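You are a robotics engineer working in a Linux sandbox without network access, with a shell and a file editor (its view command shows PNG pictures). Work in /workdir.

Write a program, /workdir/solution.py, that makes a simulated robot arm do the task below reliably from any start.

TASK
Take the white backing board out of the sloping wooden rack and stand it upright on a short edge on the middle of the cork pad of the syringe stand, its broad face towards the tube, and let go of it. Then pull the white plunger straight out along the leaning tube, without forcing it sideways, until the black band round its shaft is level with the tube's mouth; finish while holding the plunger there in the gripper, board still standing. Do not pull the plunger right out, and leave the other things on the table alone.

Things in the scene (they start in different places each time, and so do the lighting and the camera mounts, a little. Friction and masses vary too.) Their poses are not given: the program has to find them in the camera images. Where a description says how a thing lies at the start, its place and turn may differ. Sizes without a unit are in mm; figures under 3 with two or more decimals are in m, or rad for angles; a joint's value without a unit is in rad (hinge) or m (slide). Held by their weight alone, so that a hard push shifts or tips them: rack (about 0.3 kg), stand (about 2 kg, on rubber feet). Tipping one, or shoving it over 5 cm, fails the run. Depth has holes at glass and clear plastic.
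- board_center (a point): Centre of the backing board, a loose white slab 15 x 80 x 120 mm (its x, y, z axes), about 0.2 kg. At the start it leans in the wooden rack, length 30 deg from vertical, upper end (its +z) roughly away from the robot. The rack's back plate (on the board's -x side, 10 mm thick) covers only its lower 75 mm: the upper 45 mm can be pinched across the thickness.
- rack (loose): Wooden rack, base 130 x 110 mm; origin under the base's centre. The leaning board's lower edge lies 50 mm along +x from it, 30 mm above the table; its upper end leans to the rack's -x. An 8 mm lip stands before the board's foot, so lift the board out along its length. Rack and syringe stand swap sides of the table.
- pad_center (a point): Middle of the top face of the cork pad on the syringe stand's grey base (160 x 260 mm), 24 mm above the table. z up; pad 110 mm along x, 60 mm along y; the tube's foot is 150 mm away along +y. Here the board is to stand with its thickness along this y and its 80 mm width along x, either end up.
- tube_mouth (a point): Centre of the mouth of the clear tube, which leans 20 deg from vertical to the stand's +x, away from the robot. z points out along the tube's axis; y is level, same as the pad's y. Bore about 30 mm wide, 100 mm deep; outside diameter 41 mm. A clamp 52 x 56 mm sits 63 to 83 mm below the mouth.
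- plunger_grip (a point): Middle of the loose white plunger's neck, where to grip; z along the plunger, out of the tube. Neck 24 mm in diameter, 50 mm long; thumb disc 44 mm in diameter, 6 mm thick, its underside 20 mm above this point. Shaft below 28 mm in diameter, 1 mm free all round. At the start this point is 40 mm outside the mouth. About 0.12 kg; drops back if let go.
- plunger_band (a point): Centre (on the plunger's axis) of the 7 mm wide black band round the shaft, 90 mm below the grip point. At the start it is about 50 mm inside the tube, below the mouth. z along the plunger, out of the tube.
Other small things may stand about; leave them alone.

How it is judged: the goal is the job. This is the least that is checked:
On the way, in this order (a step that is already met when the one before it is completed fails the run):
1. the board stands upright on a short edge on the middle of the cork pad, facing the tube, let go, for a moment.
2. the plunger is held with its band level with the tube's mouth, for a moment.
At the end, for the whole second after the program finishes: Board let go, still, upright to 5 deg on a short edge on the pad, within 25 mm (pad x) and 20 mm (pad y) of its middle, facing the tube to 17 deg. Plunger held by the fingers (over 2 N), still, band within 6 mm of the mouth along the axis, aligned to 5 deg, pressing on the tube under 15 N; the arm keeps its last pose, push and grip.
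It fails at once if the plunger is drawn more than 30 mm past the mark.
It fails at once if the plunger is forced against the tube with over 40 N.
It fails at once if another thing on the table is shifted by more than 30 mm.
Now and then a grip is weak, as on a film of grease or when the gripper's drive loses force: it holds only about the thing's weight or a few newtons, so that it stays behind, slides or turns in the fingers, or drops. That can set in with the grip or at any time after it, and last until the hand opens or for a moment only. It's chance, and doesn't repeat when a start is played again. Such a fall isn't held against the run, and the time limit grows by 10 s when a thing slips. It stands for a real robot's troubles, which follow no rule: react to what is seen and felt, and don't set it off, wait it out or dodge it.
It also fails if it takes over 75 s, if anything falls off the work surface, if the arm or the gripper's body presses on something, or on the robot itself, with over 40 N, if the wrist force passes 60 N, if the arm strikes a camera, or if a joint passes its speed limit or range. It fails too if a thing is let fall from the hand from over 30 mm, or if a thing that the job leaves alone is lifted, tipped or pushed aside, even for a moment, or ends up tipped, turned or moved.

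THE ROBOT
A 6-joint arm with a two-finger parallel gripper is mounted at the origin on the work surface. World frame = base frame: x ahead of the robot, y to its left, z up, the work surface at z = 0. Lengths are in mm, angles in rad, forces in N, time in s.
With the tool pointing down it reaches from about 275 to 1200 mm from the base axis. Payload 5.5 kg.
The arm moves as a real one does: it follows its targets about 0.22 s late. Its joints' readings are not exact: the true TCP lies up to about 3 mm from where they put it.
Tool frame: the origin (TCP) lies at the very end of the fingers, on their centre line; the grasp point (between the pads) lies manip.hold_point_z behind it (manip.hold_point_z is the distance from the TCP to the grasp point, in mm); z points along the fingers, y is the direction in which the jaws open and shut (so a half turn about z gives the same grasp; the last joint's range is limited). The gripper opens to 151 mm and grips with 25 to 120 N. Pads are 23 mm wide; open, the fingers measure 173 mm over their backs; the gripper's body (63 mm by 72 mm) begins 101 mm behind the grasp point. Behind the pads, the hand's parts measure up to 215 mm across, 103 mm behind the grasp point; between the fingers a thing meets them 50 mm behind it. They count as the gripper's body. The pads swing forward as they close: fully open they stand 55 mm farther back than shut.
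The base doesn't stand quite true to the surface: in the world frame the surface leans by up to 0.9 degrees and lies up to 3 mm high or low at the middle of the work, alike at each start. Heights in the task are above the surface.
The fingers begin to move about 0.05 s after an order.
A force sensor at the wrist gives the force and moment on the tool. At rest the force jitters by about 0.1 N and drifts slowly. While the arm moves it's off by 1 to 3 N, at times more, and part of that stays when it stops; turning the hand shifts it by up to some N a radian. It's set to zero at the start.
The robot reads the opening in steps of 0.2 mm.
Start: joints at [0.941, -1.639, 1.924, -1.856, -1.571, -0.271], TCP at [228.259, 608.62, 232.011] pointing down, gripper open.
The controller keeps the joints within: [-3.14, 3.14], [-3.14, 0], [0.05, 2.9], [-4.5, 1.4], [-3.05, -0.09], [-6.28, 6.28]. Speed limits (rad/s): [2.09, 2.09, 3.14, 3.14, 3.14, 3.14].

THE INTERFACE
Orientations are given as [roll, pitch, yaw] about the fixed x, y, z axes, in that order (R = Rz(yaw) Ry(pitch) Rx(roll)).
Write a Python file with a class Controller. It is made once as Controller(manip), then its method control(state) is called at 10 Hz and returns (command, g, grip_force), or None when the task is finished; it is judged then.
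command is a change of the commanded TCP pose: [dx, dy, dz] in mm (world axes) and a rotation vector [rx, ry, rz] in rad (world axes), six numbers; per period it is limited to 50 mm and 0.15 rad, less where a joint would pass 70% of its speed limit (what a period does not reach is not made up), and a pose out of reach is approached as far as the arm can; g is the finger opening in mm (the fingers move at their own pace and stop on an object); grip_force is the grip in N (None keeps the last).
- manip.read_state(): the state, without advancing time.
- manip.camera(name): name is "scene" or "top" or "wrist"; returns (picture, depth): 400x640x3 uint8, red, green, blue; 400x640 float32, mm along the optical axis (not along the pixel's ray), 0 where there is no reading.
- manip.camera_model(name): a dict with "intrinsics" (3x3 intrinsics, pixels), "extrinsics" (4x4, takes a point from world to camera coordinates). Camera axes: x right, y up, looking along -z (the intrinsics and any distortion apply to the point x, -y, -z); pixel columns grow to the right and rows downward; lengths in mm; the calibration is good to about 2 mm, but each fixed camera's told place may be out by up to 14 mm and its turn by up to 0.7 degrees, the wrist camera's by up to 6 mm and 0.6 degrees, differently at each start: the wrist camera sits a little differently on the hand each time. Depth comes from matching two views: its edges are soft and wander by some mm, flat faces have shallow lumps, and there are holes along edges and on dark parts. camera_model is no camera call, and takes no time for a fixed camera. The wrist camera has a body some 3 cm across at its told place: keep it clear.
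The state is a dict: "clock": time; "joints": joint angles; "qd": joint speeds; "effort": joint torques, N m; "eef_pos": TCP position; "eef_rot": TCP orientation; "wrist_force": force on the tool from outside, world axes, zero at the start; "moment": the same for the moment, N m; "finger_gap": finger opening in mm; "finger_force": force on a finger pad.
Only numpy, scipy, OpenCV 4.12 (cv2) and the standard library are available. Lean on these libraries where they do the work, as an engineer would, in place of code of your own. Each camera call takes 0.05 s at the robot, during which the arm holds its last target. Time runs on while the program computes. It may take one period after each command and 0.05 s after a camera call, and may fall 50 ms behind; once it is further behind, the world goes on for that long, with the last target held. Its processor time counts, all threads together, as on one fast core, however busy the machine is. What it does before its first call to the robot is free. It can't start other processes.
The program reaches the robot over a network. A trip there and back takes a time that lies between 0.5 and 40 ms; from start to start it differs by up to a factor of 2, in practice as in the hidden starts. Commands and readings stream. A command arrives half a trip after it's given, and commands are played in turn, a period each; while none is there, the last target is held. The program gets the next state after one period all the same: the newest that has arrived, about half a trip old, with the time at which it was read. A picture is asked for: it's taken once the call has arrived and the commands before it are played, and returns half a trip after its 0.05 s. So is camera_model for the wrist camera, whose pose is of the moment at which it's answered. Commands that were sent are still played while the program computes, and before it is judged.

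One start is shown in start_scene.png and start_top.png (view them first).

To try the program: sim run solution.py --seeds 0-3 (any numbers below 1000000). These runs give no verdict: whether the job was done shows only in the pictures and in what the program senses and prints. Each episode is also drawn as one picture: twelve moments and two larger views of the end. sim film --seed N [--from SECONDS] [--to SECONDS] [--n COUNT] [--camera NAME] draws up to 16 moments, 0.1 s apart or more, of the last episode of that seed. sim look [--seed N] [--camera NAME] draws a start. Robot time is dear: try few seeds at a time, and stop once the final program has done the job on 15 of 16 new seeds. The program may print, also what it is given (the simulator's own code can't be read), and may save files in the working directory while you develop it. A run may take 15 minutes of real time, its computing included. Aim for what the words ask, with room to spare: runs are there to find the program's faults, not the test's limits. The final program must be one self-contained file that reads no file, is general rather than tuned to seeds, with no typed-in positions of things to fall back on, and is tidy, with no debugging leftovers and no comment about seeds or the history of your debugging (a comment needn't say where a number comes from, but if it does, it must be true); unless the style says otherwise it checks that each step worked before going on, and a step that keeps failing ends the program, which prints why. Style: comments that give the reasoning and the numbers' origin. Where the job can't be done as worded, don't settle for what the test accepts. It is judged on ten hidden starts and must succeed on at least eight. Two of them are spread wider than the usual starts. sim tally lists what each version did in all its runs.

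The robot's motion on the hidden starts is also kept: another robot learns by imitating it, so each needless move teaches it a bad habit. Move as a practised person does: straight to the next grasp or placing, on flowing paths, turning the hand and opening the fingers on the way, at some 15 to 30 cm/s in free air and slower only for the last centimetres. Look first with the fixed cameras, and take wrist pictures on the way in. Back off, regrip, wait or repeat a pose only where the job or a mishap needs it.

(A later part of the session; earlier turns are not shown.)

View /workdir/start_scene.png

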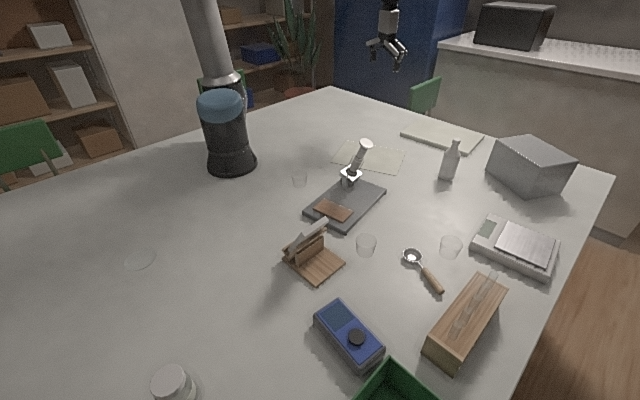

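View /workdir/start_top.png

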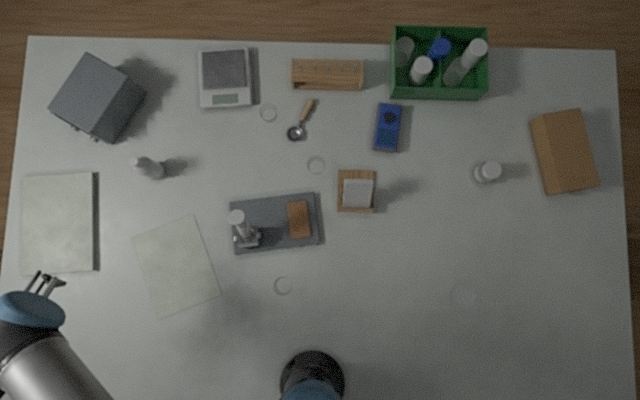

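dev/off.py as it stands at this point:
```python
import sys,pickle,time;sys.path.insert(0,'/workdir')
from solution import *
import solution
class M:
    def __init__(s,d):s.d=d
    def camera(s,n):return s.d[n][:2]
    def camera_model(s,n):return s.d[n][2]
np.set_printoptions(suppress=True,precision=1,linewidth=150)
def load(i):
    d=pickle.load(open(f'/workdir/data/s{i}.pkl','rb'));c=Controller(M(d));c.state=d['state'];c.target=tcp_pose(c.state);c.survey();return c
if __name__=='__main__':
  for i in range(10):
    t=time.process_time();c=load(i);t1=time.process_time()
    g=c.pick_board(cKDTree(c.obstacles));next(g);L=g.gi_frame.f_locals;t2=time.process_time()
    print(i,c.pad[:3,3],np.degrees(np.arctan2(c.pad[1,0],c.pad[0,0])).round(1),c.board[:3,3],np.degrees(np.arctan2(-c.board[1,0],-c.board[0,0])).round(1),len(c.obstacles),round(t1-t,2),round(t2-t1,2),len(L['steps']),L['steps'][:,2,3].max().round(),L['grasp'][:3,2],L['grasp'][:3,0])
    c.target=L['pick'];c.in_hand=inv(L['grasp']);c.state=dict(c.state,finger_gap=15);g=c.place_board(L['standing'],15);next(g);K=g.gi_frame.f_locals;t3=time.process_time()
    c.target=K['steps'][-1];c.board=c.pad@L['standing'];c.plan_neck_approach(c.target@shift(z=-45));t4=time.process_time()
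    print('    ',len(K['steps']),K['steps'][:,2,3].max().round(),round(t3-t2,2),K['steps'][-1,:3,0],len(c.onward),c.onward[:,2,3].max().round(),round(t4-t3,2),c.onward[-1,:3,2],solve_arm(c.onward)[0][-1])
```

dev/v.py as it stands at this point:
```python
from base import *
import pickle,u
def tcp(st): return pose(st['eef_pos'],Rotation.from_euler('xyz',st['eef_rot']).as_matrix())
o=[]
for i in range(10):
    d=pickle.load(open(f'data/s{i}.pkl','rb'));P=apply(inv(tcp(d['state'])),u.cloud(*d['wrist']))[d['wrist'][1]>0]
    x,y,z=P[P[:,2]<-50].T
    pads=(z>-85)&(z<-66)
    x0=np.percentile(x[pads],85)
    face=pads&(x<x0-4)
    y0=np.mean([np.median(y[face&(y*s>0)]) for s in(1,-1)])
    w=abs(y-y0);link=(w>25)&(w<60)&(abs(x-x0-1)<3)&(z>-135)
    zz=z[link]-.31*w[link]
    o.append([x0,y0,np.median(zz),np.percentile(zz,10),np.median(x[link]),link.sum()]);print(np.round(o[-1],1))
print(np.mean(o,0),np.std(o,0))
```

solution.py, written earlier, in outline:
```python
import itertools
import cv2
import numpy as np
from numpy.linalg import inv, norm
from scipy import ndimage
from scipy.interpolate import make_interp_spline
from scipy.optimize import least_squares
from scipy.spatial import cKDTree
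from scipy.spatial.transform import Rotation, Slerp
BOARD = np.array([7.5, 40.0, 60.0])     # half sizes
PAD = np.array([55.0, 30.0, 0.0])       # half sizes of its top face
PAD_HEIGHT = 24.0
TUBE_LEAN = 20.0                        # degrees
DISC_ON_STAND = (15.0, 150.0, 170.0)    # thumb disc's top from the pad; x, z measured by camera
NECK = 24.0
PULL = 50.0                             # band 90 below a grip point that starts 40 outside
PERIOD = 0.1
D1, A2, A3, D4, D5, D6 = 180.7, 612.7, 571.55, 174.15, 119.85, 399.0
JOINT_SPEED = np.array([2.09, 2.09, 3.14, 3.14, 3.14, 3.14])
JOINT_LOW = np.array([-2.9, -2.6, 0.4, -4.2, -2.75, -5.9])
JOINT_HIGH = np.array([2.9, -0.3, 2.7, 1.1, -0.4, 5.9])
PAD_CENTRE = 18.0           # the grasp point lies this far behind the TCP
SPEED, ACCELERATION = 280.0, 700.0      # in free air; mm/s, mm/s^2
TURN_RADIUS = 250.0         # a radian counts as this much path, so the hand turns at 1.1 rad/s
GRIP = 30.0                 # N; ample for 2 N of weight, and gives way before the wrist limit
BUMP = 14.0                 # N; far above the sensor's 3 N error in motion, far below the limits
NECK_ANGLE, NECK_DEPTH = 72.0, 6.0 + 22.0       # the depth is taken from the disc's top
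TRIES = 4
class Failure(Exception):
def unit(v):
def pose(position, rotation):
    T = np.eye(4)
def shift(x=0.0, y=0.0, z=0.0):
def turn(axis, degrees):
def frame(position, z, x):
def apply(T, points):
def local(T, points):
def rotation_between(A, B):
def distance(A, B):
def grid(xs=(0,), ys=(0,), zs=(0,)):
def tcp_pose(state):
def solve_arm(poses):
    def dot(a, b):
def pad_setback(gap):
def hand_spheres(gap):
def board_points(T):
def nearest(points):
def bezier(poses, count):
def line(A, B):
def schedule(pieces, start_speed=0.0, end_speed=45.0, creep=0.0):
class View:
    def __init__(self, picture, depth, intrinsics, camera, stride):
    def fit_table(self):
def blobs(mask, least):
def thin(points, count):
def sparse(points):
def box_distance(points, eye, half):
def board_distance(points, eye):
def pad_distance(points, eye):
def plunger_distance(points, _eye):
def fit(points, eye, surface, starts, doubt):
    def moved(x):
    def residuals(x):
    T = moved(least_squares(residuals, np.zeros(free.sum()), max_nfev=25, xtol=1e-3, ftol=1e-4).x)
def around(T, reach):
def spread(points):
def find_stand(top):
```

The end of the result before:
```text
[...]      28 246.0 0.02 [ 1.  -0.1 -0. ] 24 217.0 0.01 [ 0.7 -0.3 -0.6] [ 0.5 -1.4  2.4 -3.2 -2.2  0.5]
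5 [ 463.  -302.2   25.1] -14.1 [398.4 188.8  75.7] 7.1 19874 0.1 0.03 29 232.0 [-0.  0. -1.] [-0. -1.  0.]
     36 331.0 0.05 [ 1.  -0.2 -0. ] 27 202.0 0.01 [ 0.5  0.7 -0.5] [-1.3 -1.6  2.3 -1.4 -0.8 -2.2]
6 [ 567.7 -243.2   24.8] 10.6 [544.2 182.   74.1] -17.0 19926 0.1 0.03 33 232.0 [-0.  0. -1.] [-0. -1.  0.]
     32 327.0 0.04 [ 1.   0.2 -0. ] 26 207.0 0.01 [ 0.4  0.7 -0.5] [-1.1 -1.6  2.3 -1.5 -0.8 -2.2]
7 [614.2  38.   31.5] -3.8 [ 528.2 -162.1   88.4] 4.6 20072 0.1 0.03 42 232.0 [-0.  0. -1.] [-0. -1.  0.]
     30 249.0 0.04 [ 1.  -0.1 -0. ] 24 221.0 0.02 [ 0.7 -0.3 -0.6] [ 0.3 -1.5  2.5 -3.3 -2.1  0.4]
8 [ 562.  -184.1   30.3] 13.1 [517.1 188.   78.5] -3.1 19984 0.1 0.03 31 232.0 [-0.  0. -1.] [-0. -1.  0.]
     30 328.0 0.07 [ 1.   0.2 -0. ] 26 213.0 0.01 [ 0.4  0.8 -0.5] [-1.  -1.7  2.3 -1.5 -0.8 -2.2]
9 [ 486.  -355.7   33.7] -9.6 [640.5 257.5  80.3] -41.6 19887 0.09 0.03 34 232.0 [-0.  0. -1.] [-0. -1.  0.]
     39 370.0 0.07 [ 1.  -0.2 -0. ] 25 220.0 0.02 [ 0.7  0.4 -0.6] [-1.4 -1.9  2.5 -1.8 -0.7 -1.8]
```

```bash
cd /workdir; cat > dev/hook.py <<'E'


import pickle as _pk, time as _tm
_Base = Controller
class Controller(_Base):
    def __init__(s, m):
        super().__init__(m); s.log=[]; s.shots=[]; s.notes=[]
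    def note(s,*a):
        print('  [%.1f]'%s.state['clock'],*[np.round(x,1) if isinstance(x,(np.ndarray,float)) else x for x in a])
    def d(s,A,B):
        E=inv(A)@B; return np.r_[E[:3,3],np.degrees(Rotation.from_matrix(E[:3,:3]).as_rotvec())]
    def develop(s,*a):
        s.shots.append((s.state['clock'],a,s.state)); return super().develop(*a)
    def survey(s):
        super().survey(); np.set_printoptions(suppress=True,linewidth=150)
        s.name='%d_%d'%tuple(np.round(s.pad[:2,3]/10)); s.note(s.name,'pad',s.pad[:3,3],'board',s.board[:3,3],'mount',s.mount[:3,3],'up',s.up[:2]*1000)
    def see_board(s,v,g,r):
        b=super().see_board(v,g,r); s.note('board',s.d(g,b),'dist',distance(v.hand,b)); return b
    def see_held_board(s,v):
        b=super().see_held_board(v); s.note('held',s.d(s.in_hand,b)); return b
    def see_pad(s,v):
        g=s.pad; super().see_pad(v); s.note('pad',s.d(g,s.pad),'h',local(v.table,s.pad[:3,3])[2])
    def see_plunger(s,v,g,r):
        b=super().see_plunger(v,g,r); s.note('disc',s.d(g,b)[:3],'on stand',local(s.pad,b[:3,3]),'in hand',local(v.hand,b[:3,3])); return b
    def control(s, st):
        t=_tm.process_time()
        r=super().control(st); s.log.append((st,s.target,s.gap,_tm.process_time()-t))
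        if r is None:
            end={n:s.manip.camera(n) for n in('scene','wrist')}
            keep={k:v for k,v in s.__dict__.items() if k in('log','shots','mount','intrinsics','pad','board','up','table','obstacles','plunger_rest')}
            _pk.dump(dict(keep,end=end),open('/workdir/data/run_%s.pkl'%s.name,'wb'))
        return r
E
cat > dev/go.sh <<'E'
cd /workdir; cat solution.py dev/hook.py $2 > dev/try.py; sim run dev/try.py --seeds $1
E
cat > dev/log.py <<'E'
import sys,pickle;sys.path.insert(0,'/workdir')
from solution import *
np.set_printoptions(suppress=True,precision=1,linewidth=170)
d=pickle.load(open(f'/workdir/data/run_{sys.argv[1]}.pkl','rb'));a,b=map(float,sys.argv[2:4])
p=None
for st,T,g,cpu in d['log']:
    if a<=st['clock']<=b and p: print('%.2f v%4.0f'%(st['clock'],norm(st['eef_pos']-p['eef_pos'])/(st['clock']-p['clock']+1e-9)),st['eef_pos'],T[:3,3]-st['eef_pos'],'F',st['wrist_force'],'g %.0f %.1f ff %.1f'%(g,st['finger_gap'],st['finger_force']),'cpu %.2f'%cpu if cpu>.02 else '')
    p=st
E
sh dev/go.sh 0-0; python3 dev/log.py 64_10 0 30
```

```text
seed 0: ran (11.08 s, 0.15 s of it while the program computed)
  peaks (forces smoothed over 0.04 s; joint_speed as a share of its limit): {'wrist_N': 28.95, 'joint_speed': 0.29}
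  printed:
      [0.0] 64_10 pad [641.8  99.2  27.5] board [ 448.4 -258.3   89. ] mount [  95.8  -14.3 -222.8] up [17.  11.2]
      [4.0] board [ 0.7  4.9 -2.5 -0.2 -0.3 -0.4] dist 165.7
      [7.7] pad [-2.3  5.9  1.5  0.   0.  -0.2] h 24.4
      [7.7] held [-0.  -3.5 -2.5 -2.8  0.   0. ]
    9.3 s, standing the board: the hand bumped into something
    9.4 s, standing the board: todo
    9.5 s, standing the board: todo
    9.6 s, standing the board: todo
    Stopped: standing the board failed 4 times
seed 0 drawn, picture: /workdir/pics/film_14_0.png
1 run
0.40 v   0 [228.3 608.6 232.1] [  3.9 -11.4   6.1] F [-0.1  0.2  0. ] g 50 148.0 ff 0.0 
0.50 v  11 [228.5 607.6 232.6] [  9.1 -25.4  11. ] F [-0.3  0.6 -0.3] g 50 136.5 ff 0.0 
0.60 v  43 [229.8 603.9 234.5] [ 15.7 -43.3  15. ] F [-0.9  0.9 -0.5] g 50 121.5 ff 0.0 
0.70 v  93 [232.8 595.8 238. ] [ 22.1 -60.4  16.5] F [-1.3  1.1 -0.3] g 50 103.3 ff 0.0 
0.80 v 153 [238.  582.2 242.7] [ 26.4 -72.3  15.6] F [-1.1  1.3 -0.9] g 50 83.3 ff 0.0 
0.90 v 209 [245.3 563.3 247.9] [ 28.7 -79.1  13.4] F [-1.   0.2 -0.4] g 50 67.2 ff 0.0 
1.00 v 245 [254.  540.9 252.7] [ 29.7 -82.4  10.7] F [-0.1  0.6 -0.6] g 50 51.5 ff 0.0 
1.10 v 262 [263.3 516.7 256.8] [ 30.1 -83.9   8.3] F [-0.1  0.2 -0.1] g 50 49.9 ff 0.0 
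1.20 v 270 [272.8 491.7 260. ] [ 30.3 -84.5   6.2] F [ 0.6  1.  -0.3] g 50 49.9 ff 0.0 
1.30 v 273 [282.5 466.2 262.4] [ 30.3 -84.8   4.4] F [-1.2 -0.  -0.1] g 50 49.9 ff 0.0 
1.40 v 274 [292.2 440.6 264.2] [ 30.4 -85.    2.9] F [-0.1  1.3 -0.4] g 50 49.9 ff 0.0 
1.50 v 274 [301.9 415.  265.4] [ 30.4 -85.1   1.5] F [0.2 1.  0. ] g 50 49.9 ff 0.0 
1.60 v 275 [311.6 389.3 266.2] [ 30.4 -85.2   0.4] F [-0.   0.9  0.4] g 50 49.9 ff 0.0 
1.70 v 274 [321.3 363.7 266.6] [ 30.4 -85.2  -0.7] F [-0.1  0.2 -0.1] g 50 49.9 ff 0.0 
1.80 v 274 [331.  338.  266.6] [ 30.4 -85.3  -1.7] F [-0.7  0.6 -0.3] g 50 49.9 ff 0.0 
1.90 v 274 [340.7 312.3 266.3] [ 30.4 -85.4  -2.5] F [ 0.4 -0.2 -0. ] g 50 49.9 ff 0.0 
2.00 v 274 [350.4 286.7 265.7] [ 30.4 -85.5  -3.4] F [ 0.  -0.1  0.2] g 50 49.9 ff 0.0 
2.10 v 274 [360.1 261.  264.8] [ 30.4 -85.6  -4.1] F [-0.2  0.1  0.7] g 50 49.9 ff 0.0 
2.20 v 274 [369.7 235.4 263.8] [ 30.4 -85.6  -4.9] F [-1.1 -0.3  0.1] g 50 49.9 ff 0.0 
2.30 v 274 [379.3 209.7 262.4] [ 30.3 -85.7  -5.7] F [-0.   1.   0.6] g 50 49.9 ff 0.0 
2.40 v 274 [388.9 184.1 260.9] [ 30.3 -85.8  -6.4] F [ 0.  -0.1 -0.8] g 50 49.9 ff 0.0 
2.50 v 274 [398.4 158.4 259.2] [ 30.2 -85.8  -7.1] F [-0.5  0.  -0.4] g 50 49.9 ff 0.0 
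2.60 v 274 [408.  132.8 257.2] [ 30.1 -85.9  -7.9] F [-0.4 -0.7 -0.2] g 50 49.9 ff 0.0 
2.70 v 275 [417.4 107.1 255.1] [ 29.9 -86.   -8.6] F [-0.1  0.8 -0.9] g 50 49.9 ff 0.0 
2.80 v 275 [426.8  81.4 252.8] [ 29.7 -86.   -9.3] F [ 0.8  0.1 -1.2] g 50 49.9 ff 0.0 
2.90 v 275 [436.2  55.7 250.3] [ 29.5 -86.1 -10.1] F [ 0.4 -0.6  0.3] g 50 49.9 ff 0.0 
3.00 v 275 [445.5  29.9 247.5] [ 29.2 -86.1 -10.9] F [-0.6 -1.4  0.4] g 50 49.9 ff 0.0 
3.10 v 275 [454.7   4.2 244.6] [ 28.8 -86.1 -11.8] F [0.8 1.1 0.3] g 50 49.9 ff 0.0 
3.20 v 275 [463.8 -21.6 241.4] [ 28.3 -86.2 -12.7] F [-0.3 -0.4 -0.2] g 50 49.9 ff 0.0 
3.30 v 275 [472.8 -47.4 238. ] [ 27.6 -86.3 -13.8] F [ 0.2 -0.5 -0.4] g 50 49.9 ff 0.0 
3.40 v 275 [481.6 -73.2 234.3] [ 26.7 -86.3 -15.1] F [-0.4 -0.5  0.5] g 50 49.9 ff 0.0 
3.50 v 275 [490.2 -99.  230.3] [ 25.4 -86.4 -16.9] F [ 0.8  0.4 -0.9] g 50 49.9 ff 0.0 
3.60 v 275 [ 498.5 -124.9  225.9] [ 23.3 -86.4 -19.4] F [-0.5  0.2 -1.2] g 50 49.9 ff 0.0 
3.70 v 275 [ 506.4 -150.8  221. ] [ 19.  -83.7 -22.8] F [ 0.2 -0.5  0.4] g 50 49.9 ff 0.0 
3.80 v 275 [ 513.7 -176.7  215.2] [ 11.4 -73.7 -26. ] F [ 0.8 -0.5  0.6] g 50 49.9 ff 0.0 
3.97 v 241 [ 522.  -214.6  204.4] [  0.3 -44.2 -22.5] F [ 0.4 -0.9 -0.8] g 50 49.9 ff 0.0 cpu 0.02
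4.07 v 170 [ 524.  -230.4  198.4] [-10.5 -32.9 -28.2] F [ 0.7 -0.9  0.9] g 50 49.9 ff 0.0 
4.17 v 150 [ 523.9 -243.5  191.3] [-23.6 -20.2 -35.8] F [ 0.6 -1.6  0. ] g 50 49.9 ff 0.0 
4.27 v 133 [ 520.6 -253.2  182.7] [-31.1  -9.6 -39.2] F [ 1.1 -1.2  0.6] g 50 49.9 ff 0.0 
4.37 v 145 [ 513.2 -259.   171.7] [-31.8  -3.3 -38. ] F [-0.  -0.4 -0.3] g 50 49.9 ff 0.0 
4.47 v 158 [ 503.4 -261.6  159.5] [-28.3  -0.4 -33.5] F [ 0.   0.3 -1. ] g 50 49.9 ff 0.0 
4.57 v 150 [ 493.8 -262.3  148. ] [-23.4   0.6 -27.9] F [ 0.3  0.  -0.9] g 50 49.9 ff 0.0 
4.67 v 130 [ 485.4 -262.3  138.1] [-18.8   0.8 -22.6] F [-0.1 -0.7 -0.9] g 50 49.9 ff 0.0 
4.77 v 107 [ 478.5 -262.1  129.8] [-13.9   0.7 -16.8] F [-0.7 -0.8 -0.3] g 50 49.9 ff 0.0 
4.87 v  86 [ 473.  -261.9  123.2] [ -8.4   0.4 -10.2] F [-0.  -0.3 -0.4] g 50 49.9 ff 0.0 
4.97 v  63 [ 469.  -261.7  118.4] [-4.4  0.2 -5.4] F [-0.1 -0.1 -0.3] g 0 49.9 ff 0.0 
5.07 v  39 [ 466.5 -261.5  115.4] [-2.   0.1 -2.4] F [-0.1 -0.3 -0.9] g 0 46.3 ff 0.0 
5.17 v  18 [ 465.4 -261.5  114. ] [-0.8 -0.  -1.1] F [-0.3 -0.5 -0.5] g 0 30.3 ff 0.0 
5.27 v   7 [ 465.  -261.5  113.5] [-0.4  0.  -0.5] F [-0.2 -1.5 -1.8] g 0 14.6 ff 10.7 
5.37 v   2 [ 464.8 -261.6  113.3] [-0.3  0.1 -0.3] F [ 1.9 -0.5  1.6] g 0 13.8 ff 33.0 
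5.47 v   1 [ 464.8 -261.6  113.2] [ 1.  -1.1  2.8] F [ 0.8 -0.5  0.1] g 0 13.8 ff 32.9 
5.57 v   1 [ 464.7 -261.6  113.2] [ 4.8 -4.8 11.8] F [ 0.7 -0.8 -0.9] g 0 13.8 ff 32.7 
5.67 v   8 [ 464.9 -261.8  113.9] [ 10.8 -10.8  25.9] F [ 0.1  0.  -2.6] g 0 13.8 ff 32.3 
5.77 v  43 [ 466.4 -263.3  117.6] [ 16.9 -12.9  37.6] F [ 0.6  1.1 -3.9] g 0 13.8 ff 31.3 
5.87 v  93 [ 469.8 -266.6  125.7] [21.3 -6.3 41. ] F [-0.2 -0.5 -3.3] g 0 13.8 ff 31.3 
5.97 v 135 [ 475.3 -270.6  137.4] [25.7  8.9 39.5] F [ 0.6 -0.5 -1.8] g 0 13.8 ff 31.3 
6.07 v 145 [ 482.  -272.6  150. ] [30.9 30.7 35.9] F [-0.2 -0.7 -2.1] g 0 13.8 ff 31.3 
6.17 v 145 [ 490.  -269.5  161.7] [34.9 51.7 31.3] F [-0.7 -2.  -1.9] g 0 13.8 ff 31.3 
6.27 v 173 [ 499.6 -259.8  172.3] [36.6 66.8 26.3] F [-1.2 -2.1 -2.3] g 0 13.8 ff 31.3 
6.37 v 216 [ 510.5 -243.6  181.5] [36.5 75.9 21.7] F [-0.5 -1.6 -2.5] g 0 13.8 ff 31.3 
6.47 v 248 [ 521.9 -223.   189.1] [35.6 80.7 18. ] F [-0.7 -1.3 -2.4] g 0 13.8 ff 31.3 
6.57 v 264 [ 533.2 -199.9  195.4] [34.7 83.2 15.2] F [-0.9 -1.6 -2.7] g 0 13.8 ff 31.4 
6.67 v 272 [ 544.2 -175.5  200.6] [34.  84.5 13. ] F [ 1.4 -0.7 -2.6] g 0 13.8 ff 31.4 
6.77 v 276 [ 554.9 -150.5  205. ] [33.4 85.3 11.2] F [ 0.2 -0.7 -2.9] g 0 13.8 ff 31.4 
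6.87 v 277 [ 565.4 -125.2  208.8] [33.  85.8  9.4] F [ 0.5 -0.4 -1.1] g 0 13.8 ff 31.4 
6.97 v 278 [575.8 -99.6 212. ] [32.8 86.2  7.5] F [ 0.3 -0.4 -2.2] g 0 13.8 ff 31.3 
7.07 v 278 [586.  -73.9 214.7] [32.6 86.4  5.2] F [-0.2 -0.6 -1.9] g 0 13.8 ff 31.3 
7.17 v 278 [596.1 -48.2 216.8] [32.6 86.5  2. ] F [ 0.3  0.9 -0.8] g 0 13.8 ff 31.3 
7.27 v 278 [606.3 -22.3 218.3] [32.3 86.  -3.3] F [-0.4  0.3 -2.6] g 0 13.8 ff 31.3 
7.37 v 277 [616.4   3.5 218.8] [ 29.9  79.4 -11.1] F [ 0.8 -0.2 -2. ] g 0 13.8 ff 31.3 
7.47 v 275 [626.4  29.1 217.6] [ 24.5  65.2 -20.2] F [-0.3  1.  -2. ] g 0 13.8 ff 31.3 
7.57 v 257 [635.6  52.8 214.1] [ 17.4  46.9 -30.8] F [ 0.9  1.1 -2.7] g 0 13.8 ff 31.3 
7.73 v 191 [646.   80.9 203.6] [  6.9  22.7 -34.9] F [ 0.2  1.4 -2.2] g 0 13.8 ff 31.3 cpu 0.02
7.83 v 124 [649.5  90.  196. ] [  1.3  15.  -39.3] F [ 0.6  0.6 -1.6] g 0 13.8 ff 31.3 
7.93 v 128 [651.5  96.5 185.1] [ -2.5   9.  -37.9] F [ 0.3  1.2 -1.6] g 0 13.8 ff 31.3 
8.03 v 129 [651.7 100.8 172.9] [ -3.7   4.7 -33.2] F [ 0.4 -0.4 -3. ] g 0 13.8 ff 31.3 
8.13 v 118 [650.7 103.2 161.4] [ -3.1   2.2 -27.7] F [ 0.1 -0.4 -3. ] g 0 13.8 ff 31.3 
8.23 v 101 [649.5 104.5 151.4] [ -1.9   0.9 -22.4] F [ 0.3 -0.3 -2.5] g 0 13.8 ff 31.3 
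8.33 v  83 [648.6 105.1 143.2] [ -1.1   0.3 -17.9] F [ 0.5 -1.2 -2.6] g 0 13.8 ff 31.3 
8.43 v  67 [648.  105.3 136.6] [ -0.5   0.  -14.2] F [-0.1 -0.8 -2.9] g 0 13.8 ff 31.3 
8.53 v  53 [647.7 105.3 131.3] [ -0.3  -0.1 -11.2] F [ 0.4 -0.1 -3.1] g 0 13.8 ff 31.3 
8.63 v  42 [647.5 105.3 127.1] [-0.1 -0.1 -8.8] F [ 0.4 -1.  -3.2] g 0 13.8 ff 31.3 
8.73 v  33 [647.4 105.3 123.8] [-0.1 -0.1 -7. ] F [ 0.7 -0.4 -2.5] g 0 13.8 ff 31.3 
8.83 v  26 [647.4 105.3 121.2] [-0.  -0.1 -5.8] F [ 0.3 -0.4 -2.9] g 0 13.8 ff 31.3 
8.93 v  21 [647.3 105.3 119.1] [ 0.  -0.1 -5.2] F [-0.1 -0.5 -2.5] g 0 13.8 ff 31.3 
9.03 v  18 [647.3 105.3 117.3] [-0.  -0.1 -4.9] F [ 0.2 -0.8 -2.2] g 0 13.8 ff 31.3 
9.13 v  16 [647.3 105.2 115.8] [ 0.  -0.1 -4.4] F [ 0.4 -0.5 -2.4] g 0 13.8 ff 31.3 
9.23 v   9 [647.5 105.1 115. ] [-0.2  0.1  3. ] F [-1.2 -0.1 19.1] g 0 13.8 ff 34.1 
9.33 v   4 [647.9 105.1 114.7] [-0.6  0.1  3.2] F [-2.4  0.3 30.6] g 0 13.8 ff 35.5 
9.43 v   6 [647.7 105.1 115.3] [-0.3  0.1  2.7] F [-1.5 -0.3  4.9] g 0 13.8 ff 32.1 
9.53 v   9 [647.3 105.2 116. ] [ 0.  -0.   1.9] F [ 0.3 -0.5 -2.8] g 0 13.8 ff 31.3 
9.63 v   9 [647.3 105.2 117. ] [ 0. -0.  1.] F [ 0.5 -0.5 -2.5] g 0 13.8 ff 31.3
```

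```bash
cd /workdir; cat > dev/held.py <<'E'
import sys,pickle;sys.path.insert(0,'/workdir')
from solution import *
def plot(Q,C,a,b,sc=4,W=560,H=700):
    im=np.zeros((H,W,3),'u1');im[H//2%(10*sc)::10*sc]=50;im[:,W//2%(10*sc)::10*sc]=50;im[H//2]=110;im[:,W//2]=110
    x=(W/2+Q[:,a]*sc).astype(int);y=(H/2+Q[:,b]*sc).astype(int);k=(x>=0)&(x<W-1)&(y>=0)&(y<H-1)
    for dx in(0,1):im[y[k],x[k]+dx]=np.clip(C[k][:,::-1]*1.8,0,255)
    return im
if __name__=='__main__':
  d=pickle.load(open(f'/workdir/data/run_{sys.argv[1]}.pkl','rb'))
  t,(pic,dep,hand),st=d['shots'][int(sys.argv[2])]
  v=View(pic,dep,d['intrinsics'],hand@d['mount'],1);P=local(hand,v.points);k=v.valid&(abs(P[...,1])<6)
  k2=v.valid&(P[...,2]<100)
  cv2.imwrite('/workdir/pics/a.png',np.hstack([cv2.resize(pic[50:,160:480,::-1],None,fx=2,fy=2),plot(P[k]-[0,0,27],pic[k],0,2),plot(P[k2]-[0,0,27],pic[k2],1,2)]))
E
python3 dev/held.py 64_10 1
```

View /workdir/pics/a.png

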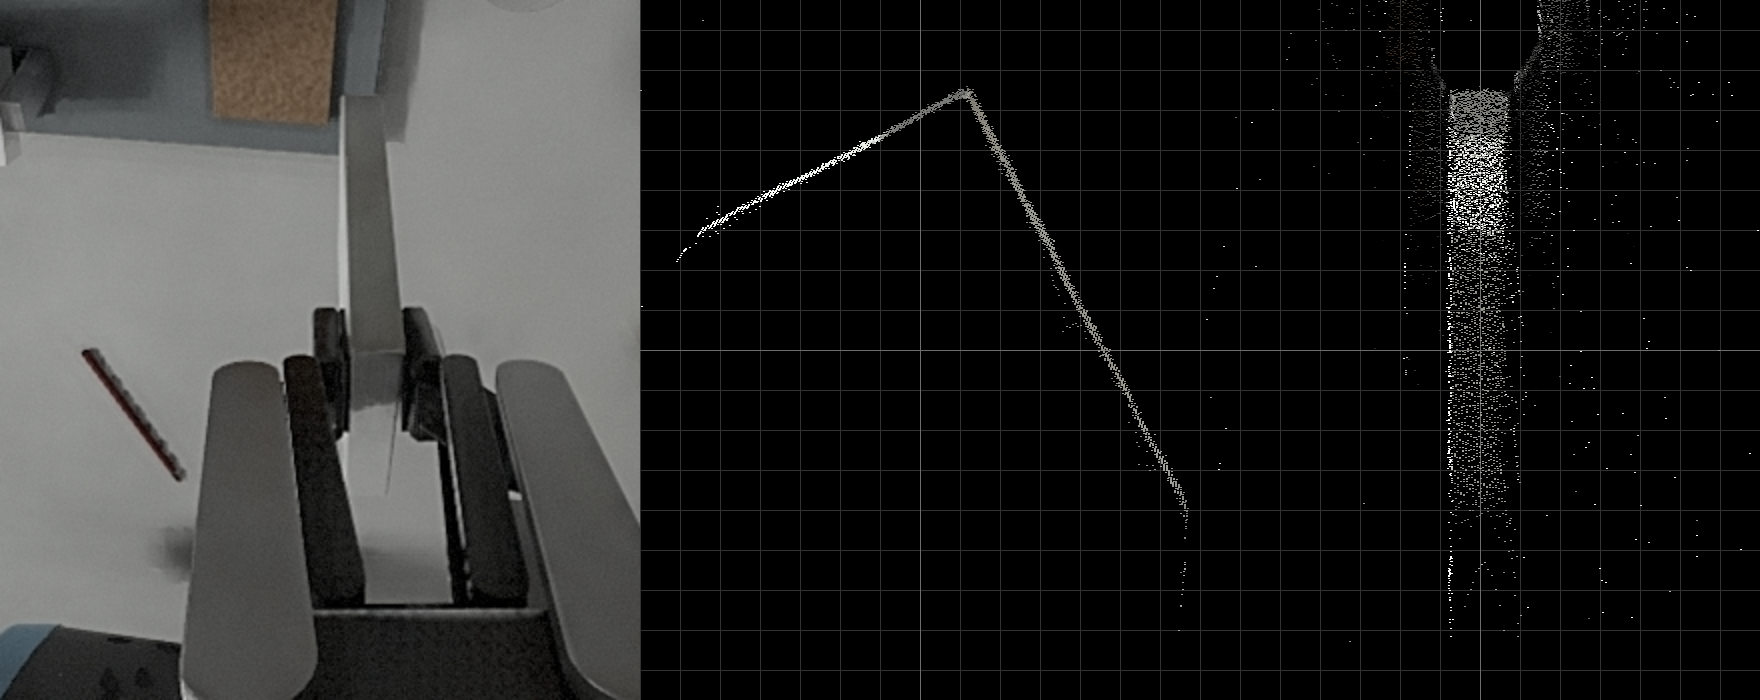

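```bash
cd /workdir; cat > dev/v.py <<'E'
from off import *
d=pickle.load(open('/workdir/data/run_64_10.pkl','rb'))
c=load(0)
for B,O in((c.board,c.obstacles),(d['board'],d['obstacles'])):
    n=local(B,O);n=n[(abs(n-(0,0,55))<(90,70,70)).all(1)]
    pick=B@shift(z=27)@turn('z',-90)@turn('x',180)
    print(c.clearance(bezier([pick @ shift(z=-70), pick], 5),np.r_[hand_spheres(15),hand_spheres(45)],nearest(O)),len(n),n[n[:,2]>12])
    print(solve_arm(pick[None]))
c.obstacles=d['obstacles'];c.board=d['board'];c.pad=d['pad'];c.table=d['table']
for g,s,w in c.board_grasps(nearest(c.obstacles)):
    pick=c.board@g
    print(g[:3,2],g[:3,0],bool(c.route(c.target, pick @ shift(z=-70), pick, hand_spheres(50), nearest(np.r_[c.obstacles, board_points(c.board)]), 40)))
E
python3 dev/v.py | head -60
```

```text
[151.9 136.7 121.5  29.4  11.9] 111 [[-12.5 -48.   15. ]
 [-12.5 -42.   15. ]
 [-12.5 -36.   15. ]
 [-12.5 -30.   15. ]
 [-12.5 -24.   15. ]
 [-12.5 -18.   15. ]
 [-12.5 -12.   15. ]
 [-12.5  -6.   15. ]
 [-12.5   0.   15. ]
 [-12.5   6.   15. ]
 [-12.5  12.   15. ]
 [-12.5  18.   15. ]
 [-12.5  24.   15. ]
 [-12.5  30.   15. ]
 [-12.5  36.   15. ]
 [-12.5  42.   15. ]
 [-12.5  48.   15. ]]
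(array([[-0.8, -1.4,  1.9, -1.5, -1.6, -1.6]]), array([[[ 602.3, -407.5,  458.1],
        [ 532.8, -330.5,  518.1],
        [ 403.5, -447.2,  518.1]]]))
[149.1 134.  118.9  29.3  11.8] 125 [[-12.1 -48.1  14.9]
 [-12.1 -42.1  14.9]
 [-12.2 -36.1  15. ]
 [-12.2 -30.1  15. ]
 [-12.3 -24.1  15. ]
 [-12.3 -18.1  15. ]
 [-12.3 -12.1  15. ]
 [-12.4  -6.1  15. ]
 [-12.4  -0.1  15.1]
 [-12.5   5.9  15.1]
 [-12.5  11.9  15.1]
 [-12.5  17.9  15.1]
 [-12.6  23.9  15.1]
 [-12.6  29.9  15.2]
 [-12.7  35.9  15.2]
 [-12.7  41.9  15.2]
 [-12.7  47.9  15.2]]
(array([[-0.8, -1.4,  1.9, -1.5, -1.6, -1.6]]), array([[[ 596.2, -412.7,  454.7],
        [ 527.8, -335.1,  515.2],
        [ 397.2, -450.3,  515.2]]]))
[-0.  0. -1.] [-0. -1.  0.] True
[-0.  -0.4 -0.9] [-0.  -0.9  0.4] True
[-0.   0.4 -0.9] [-0.  -0.9 -0.4] True
[-0.  0. -1.] [-0. -1.  0.] True
[ 0. -0. -1.] [0. 1. 0.] True
[ 0. -0. -1.] [0. 1. 0.] True
[ 0.   0.4 -0.9] [0.  0.9 0.4] True
[-0.  -0.4 -0.9] [-0.  -0.9  0.4] True
[-0.   0.4 -0.9] [-0.  -0.9 -0.4] True
[ 0.  -0.4 -0.9] [ 0.   0.9 -0.4] False
[ 0.   0.4 -0.9] [0.  0.9 0.4] True
[ 0.  -0.4 -0.9] [ 0.   0.9 -0.4] False
[-0.8 -0.  -0.6] [ 0.6  0.  -0.8] True
[-0.8  0.  -0.6] [-0.6  0.   0.8] True
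[-0.9 -0.  -0.5] [ 0.5  0.  -0.9] True
[-0.8 -0.  -0.6] [ 0.6  0.  -0.8] True
[-0.9  0.  -0.5] [-0.5  0.   0.9] False
[-0.8 -0.  -0.6] [ 0.6  0.  -0.8] True
[-0.8  0.  -0.6] [-0.6  0.   0.8] True
[-0.9 -0.  -0.5] [ 0.5  0.  -0.9] True
```

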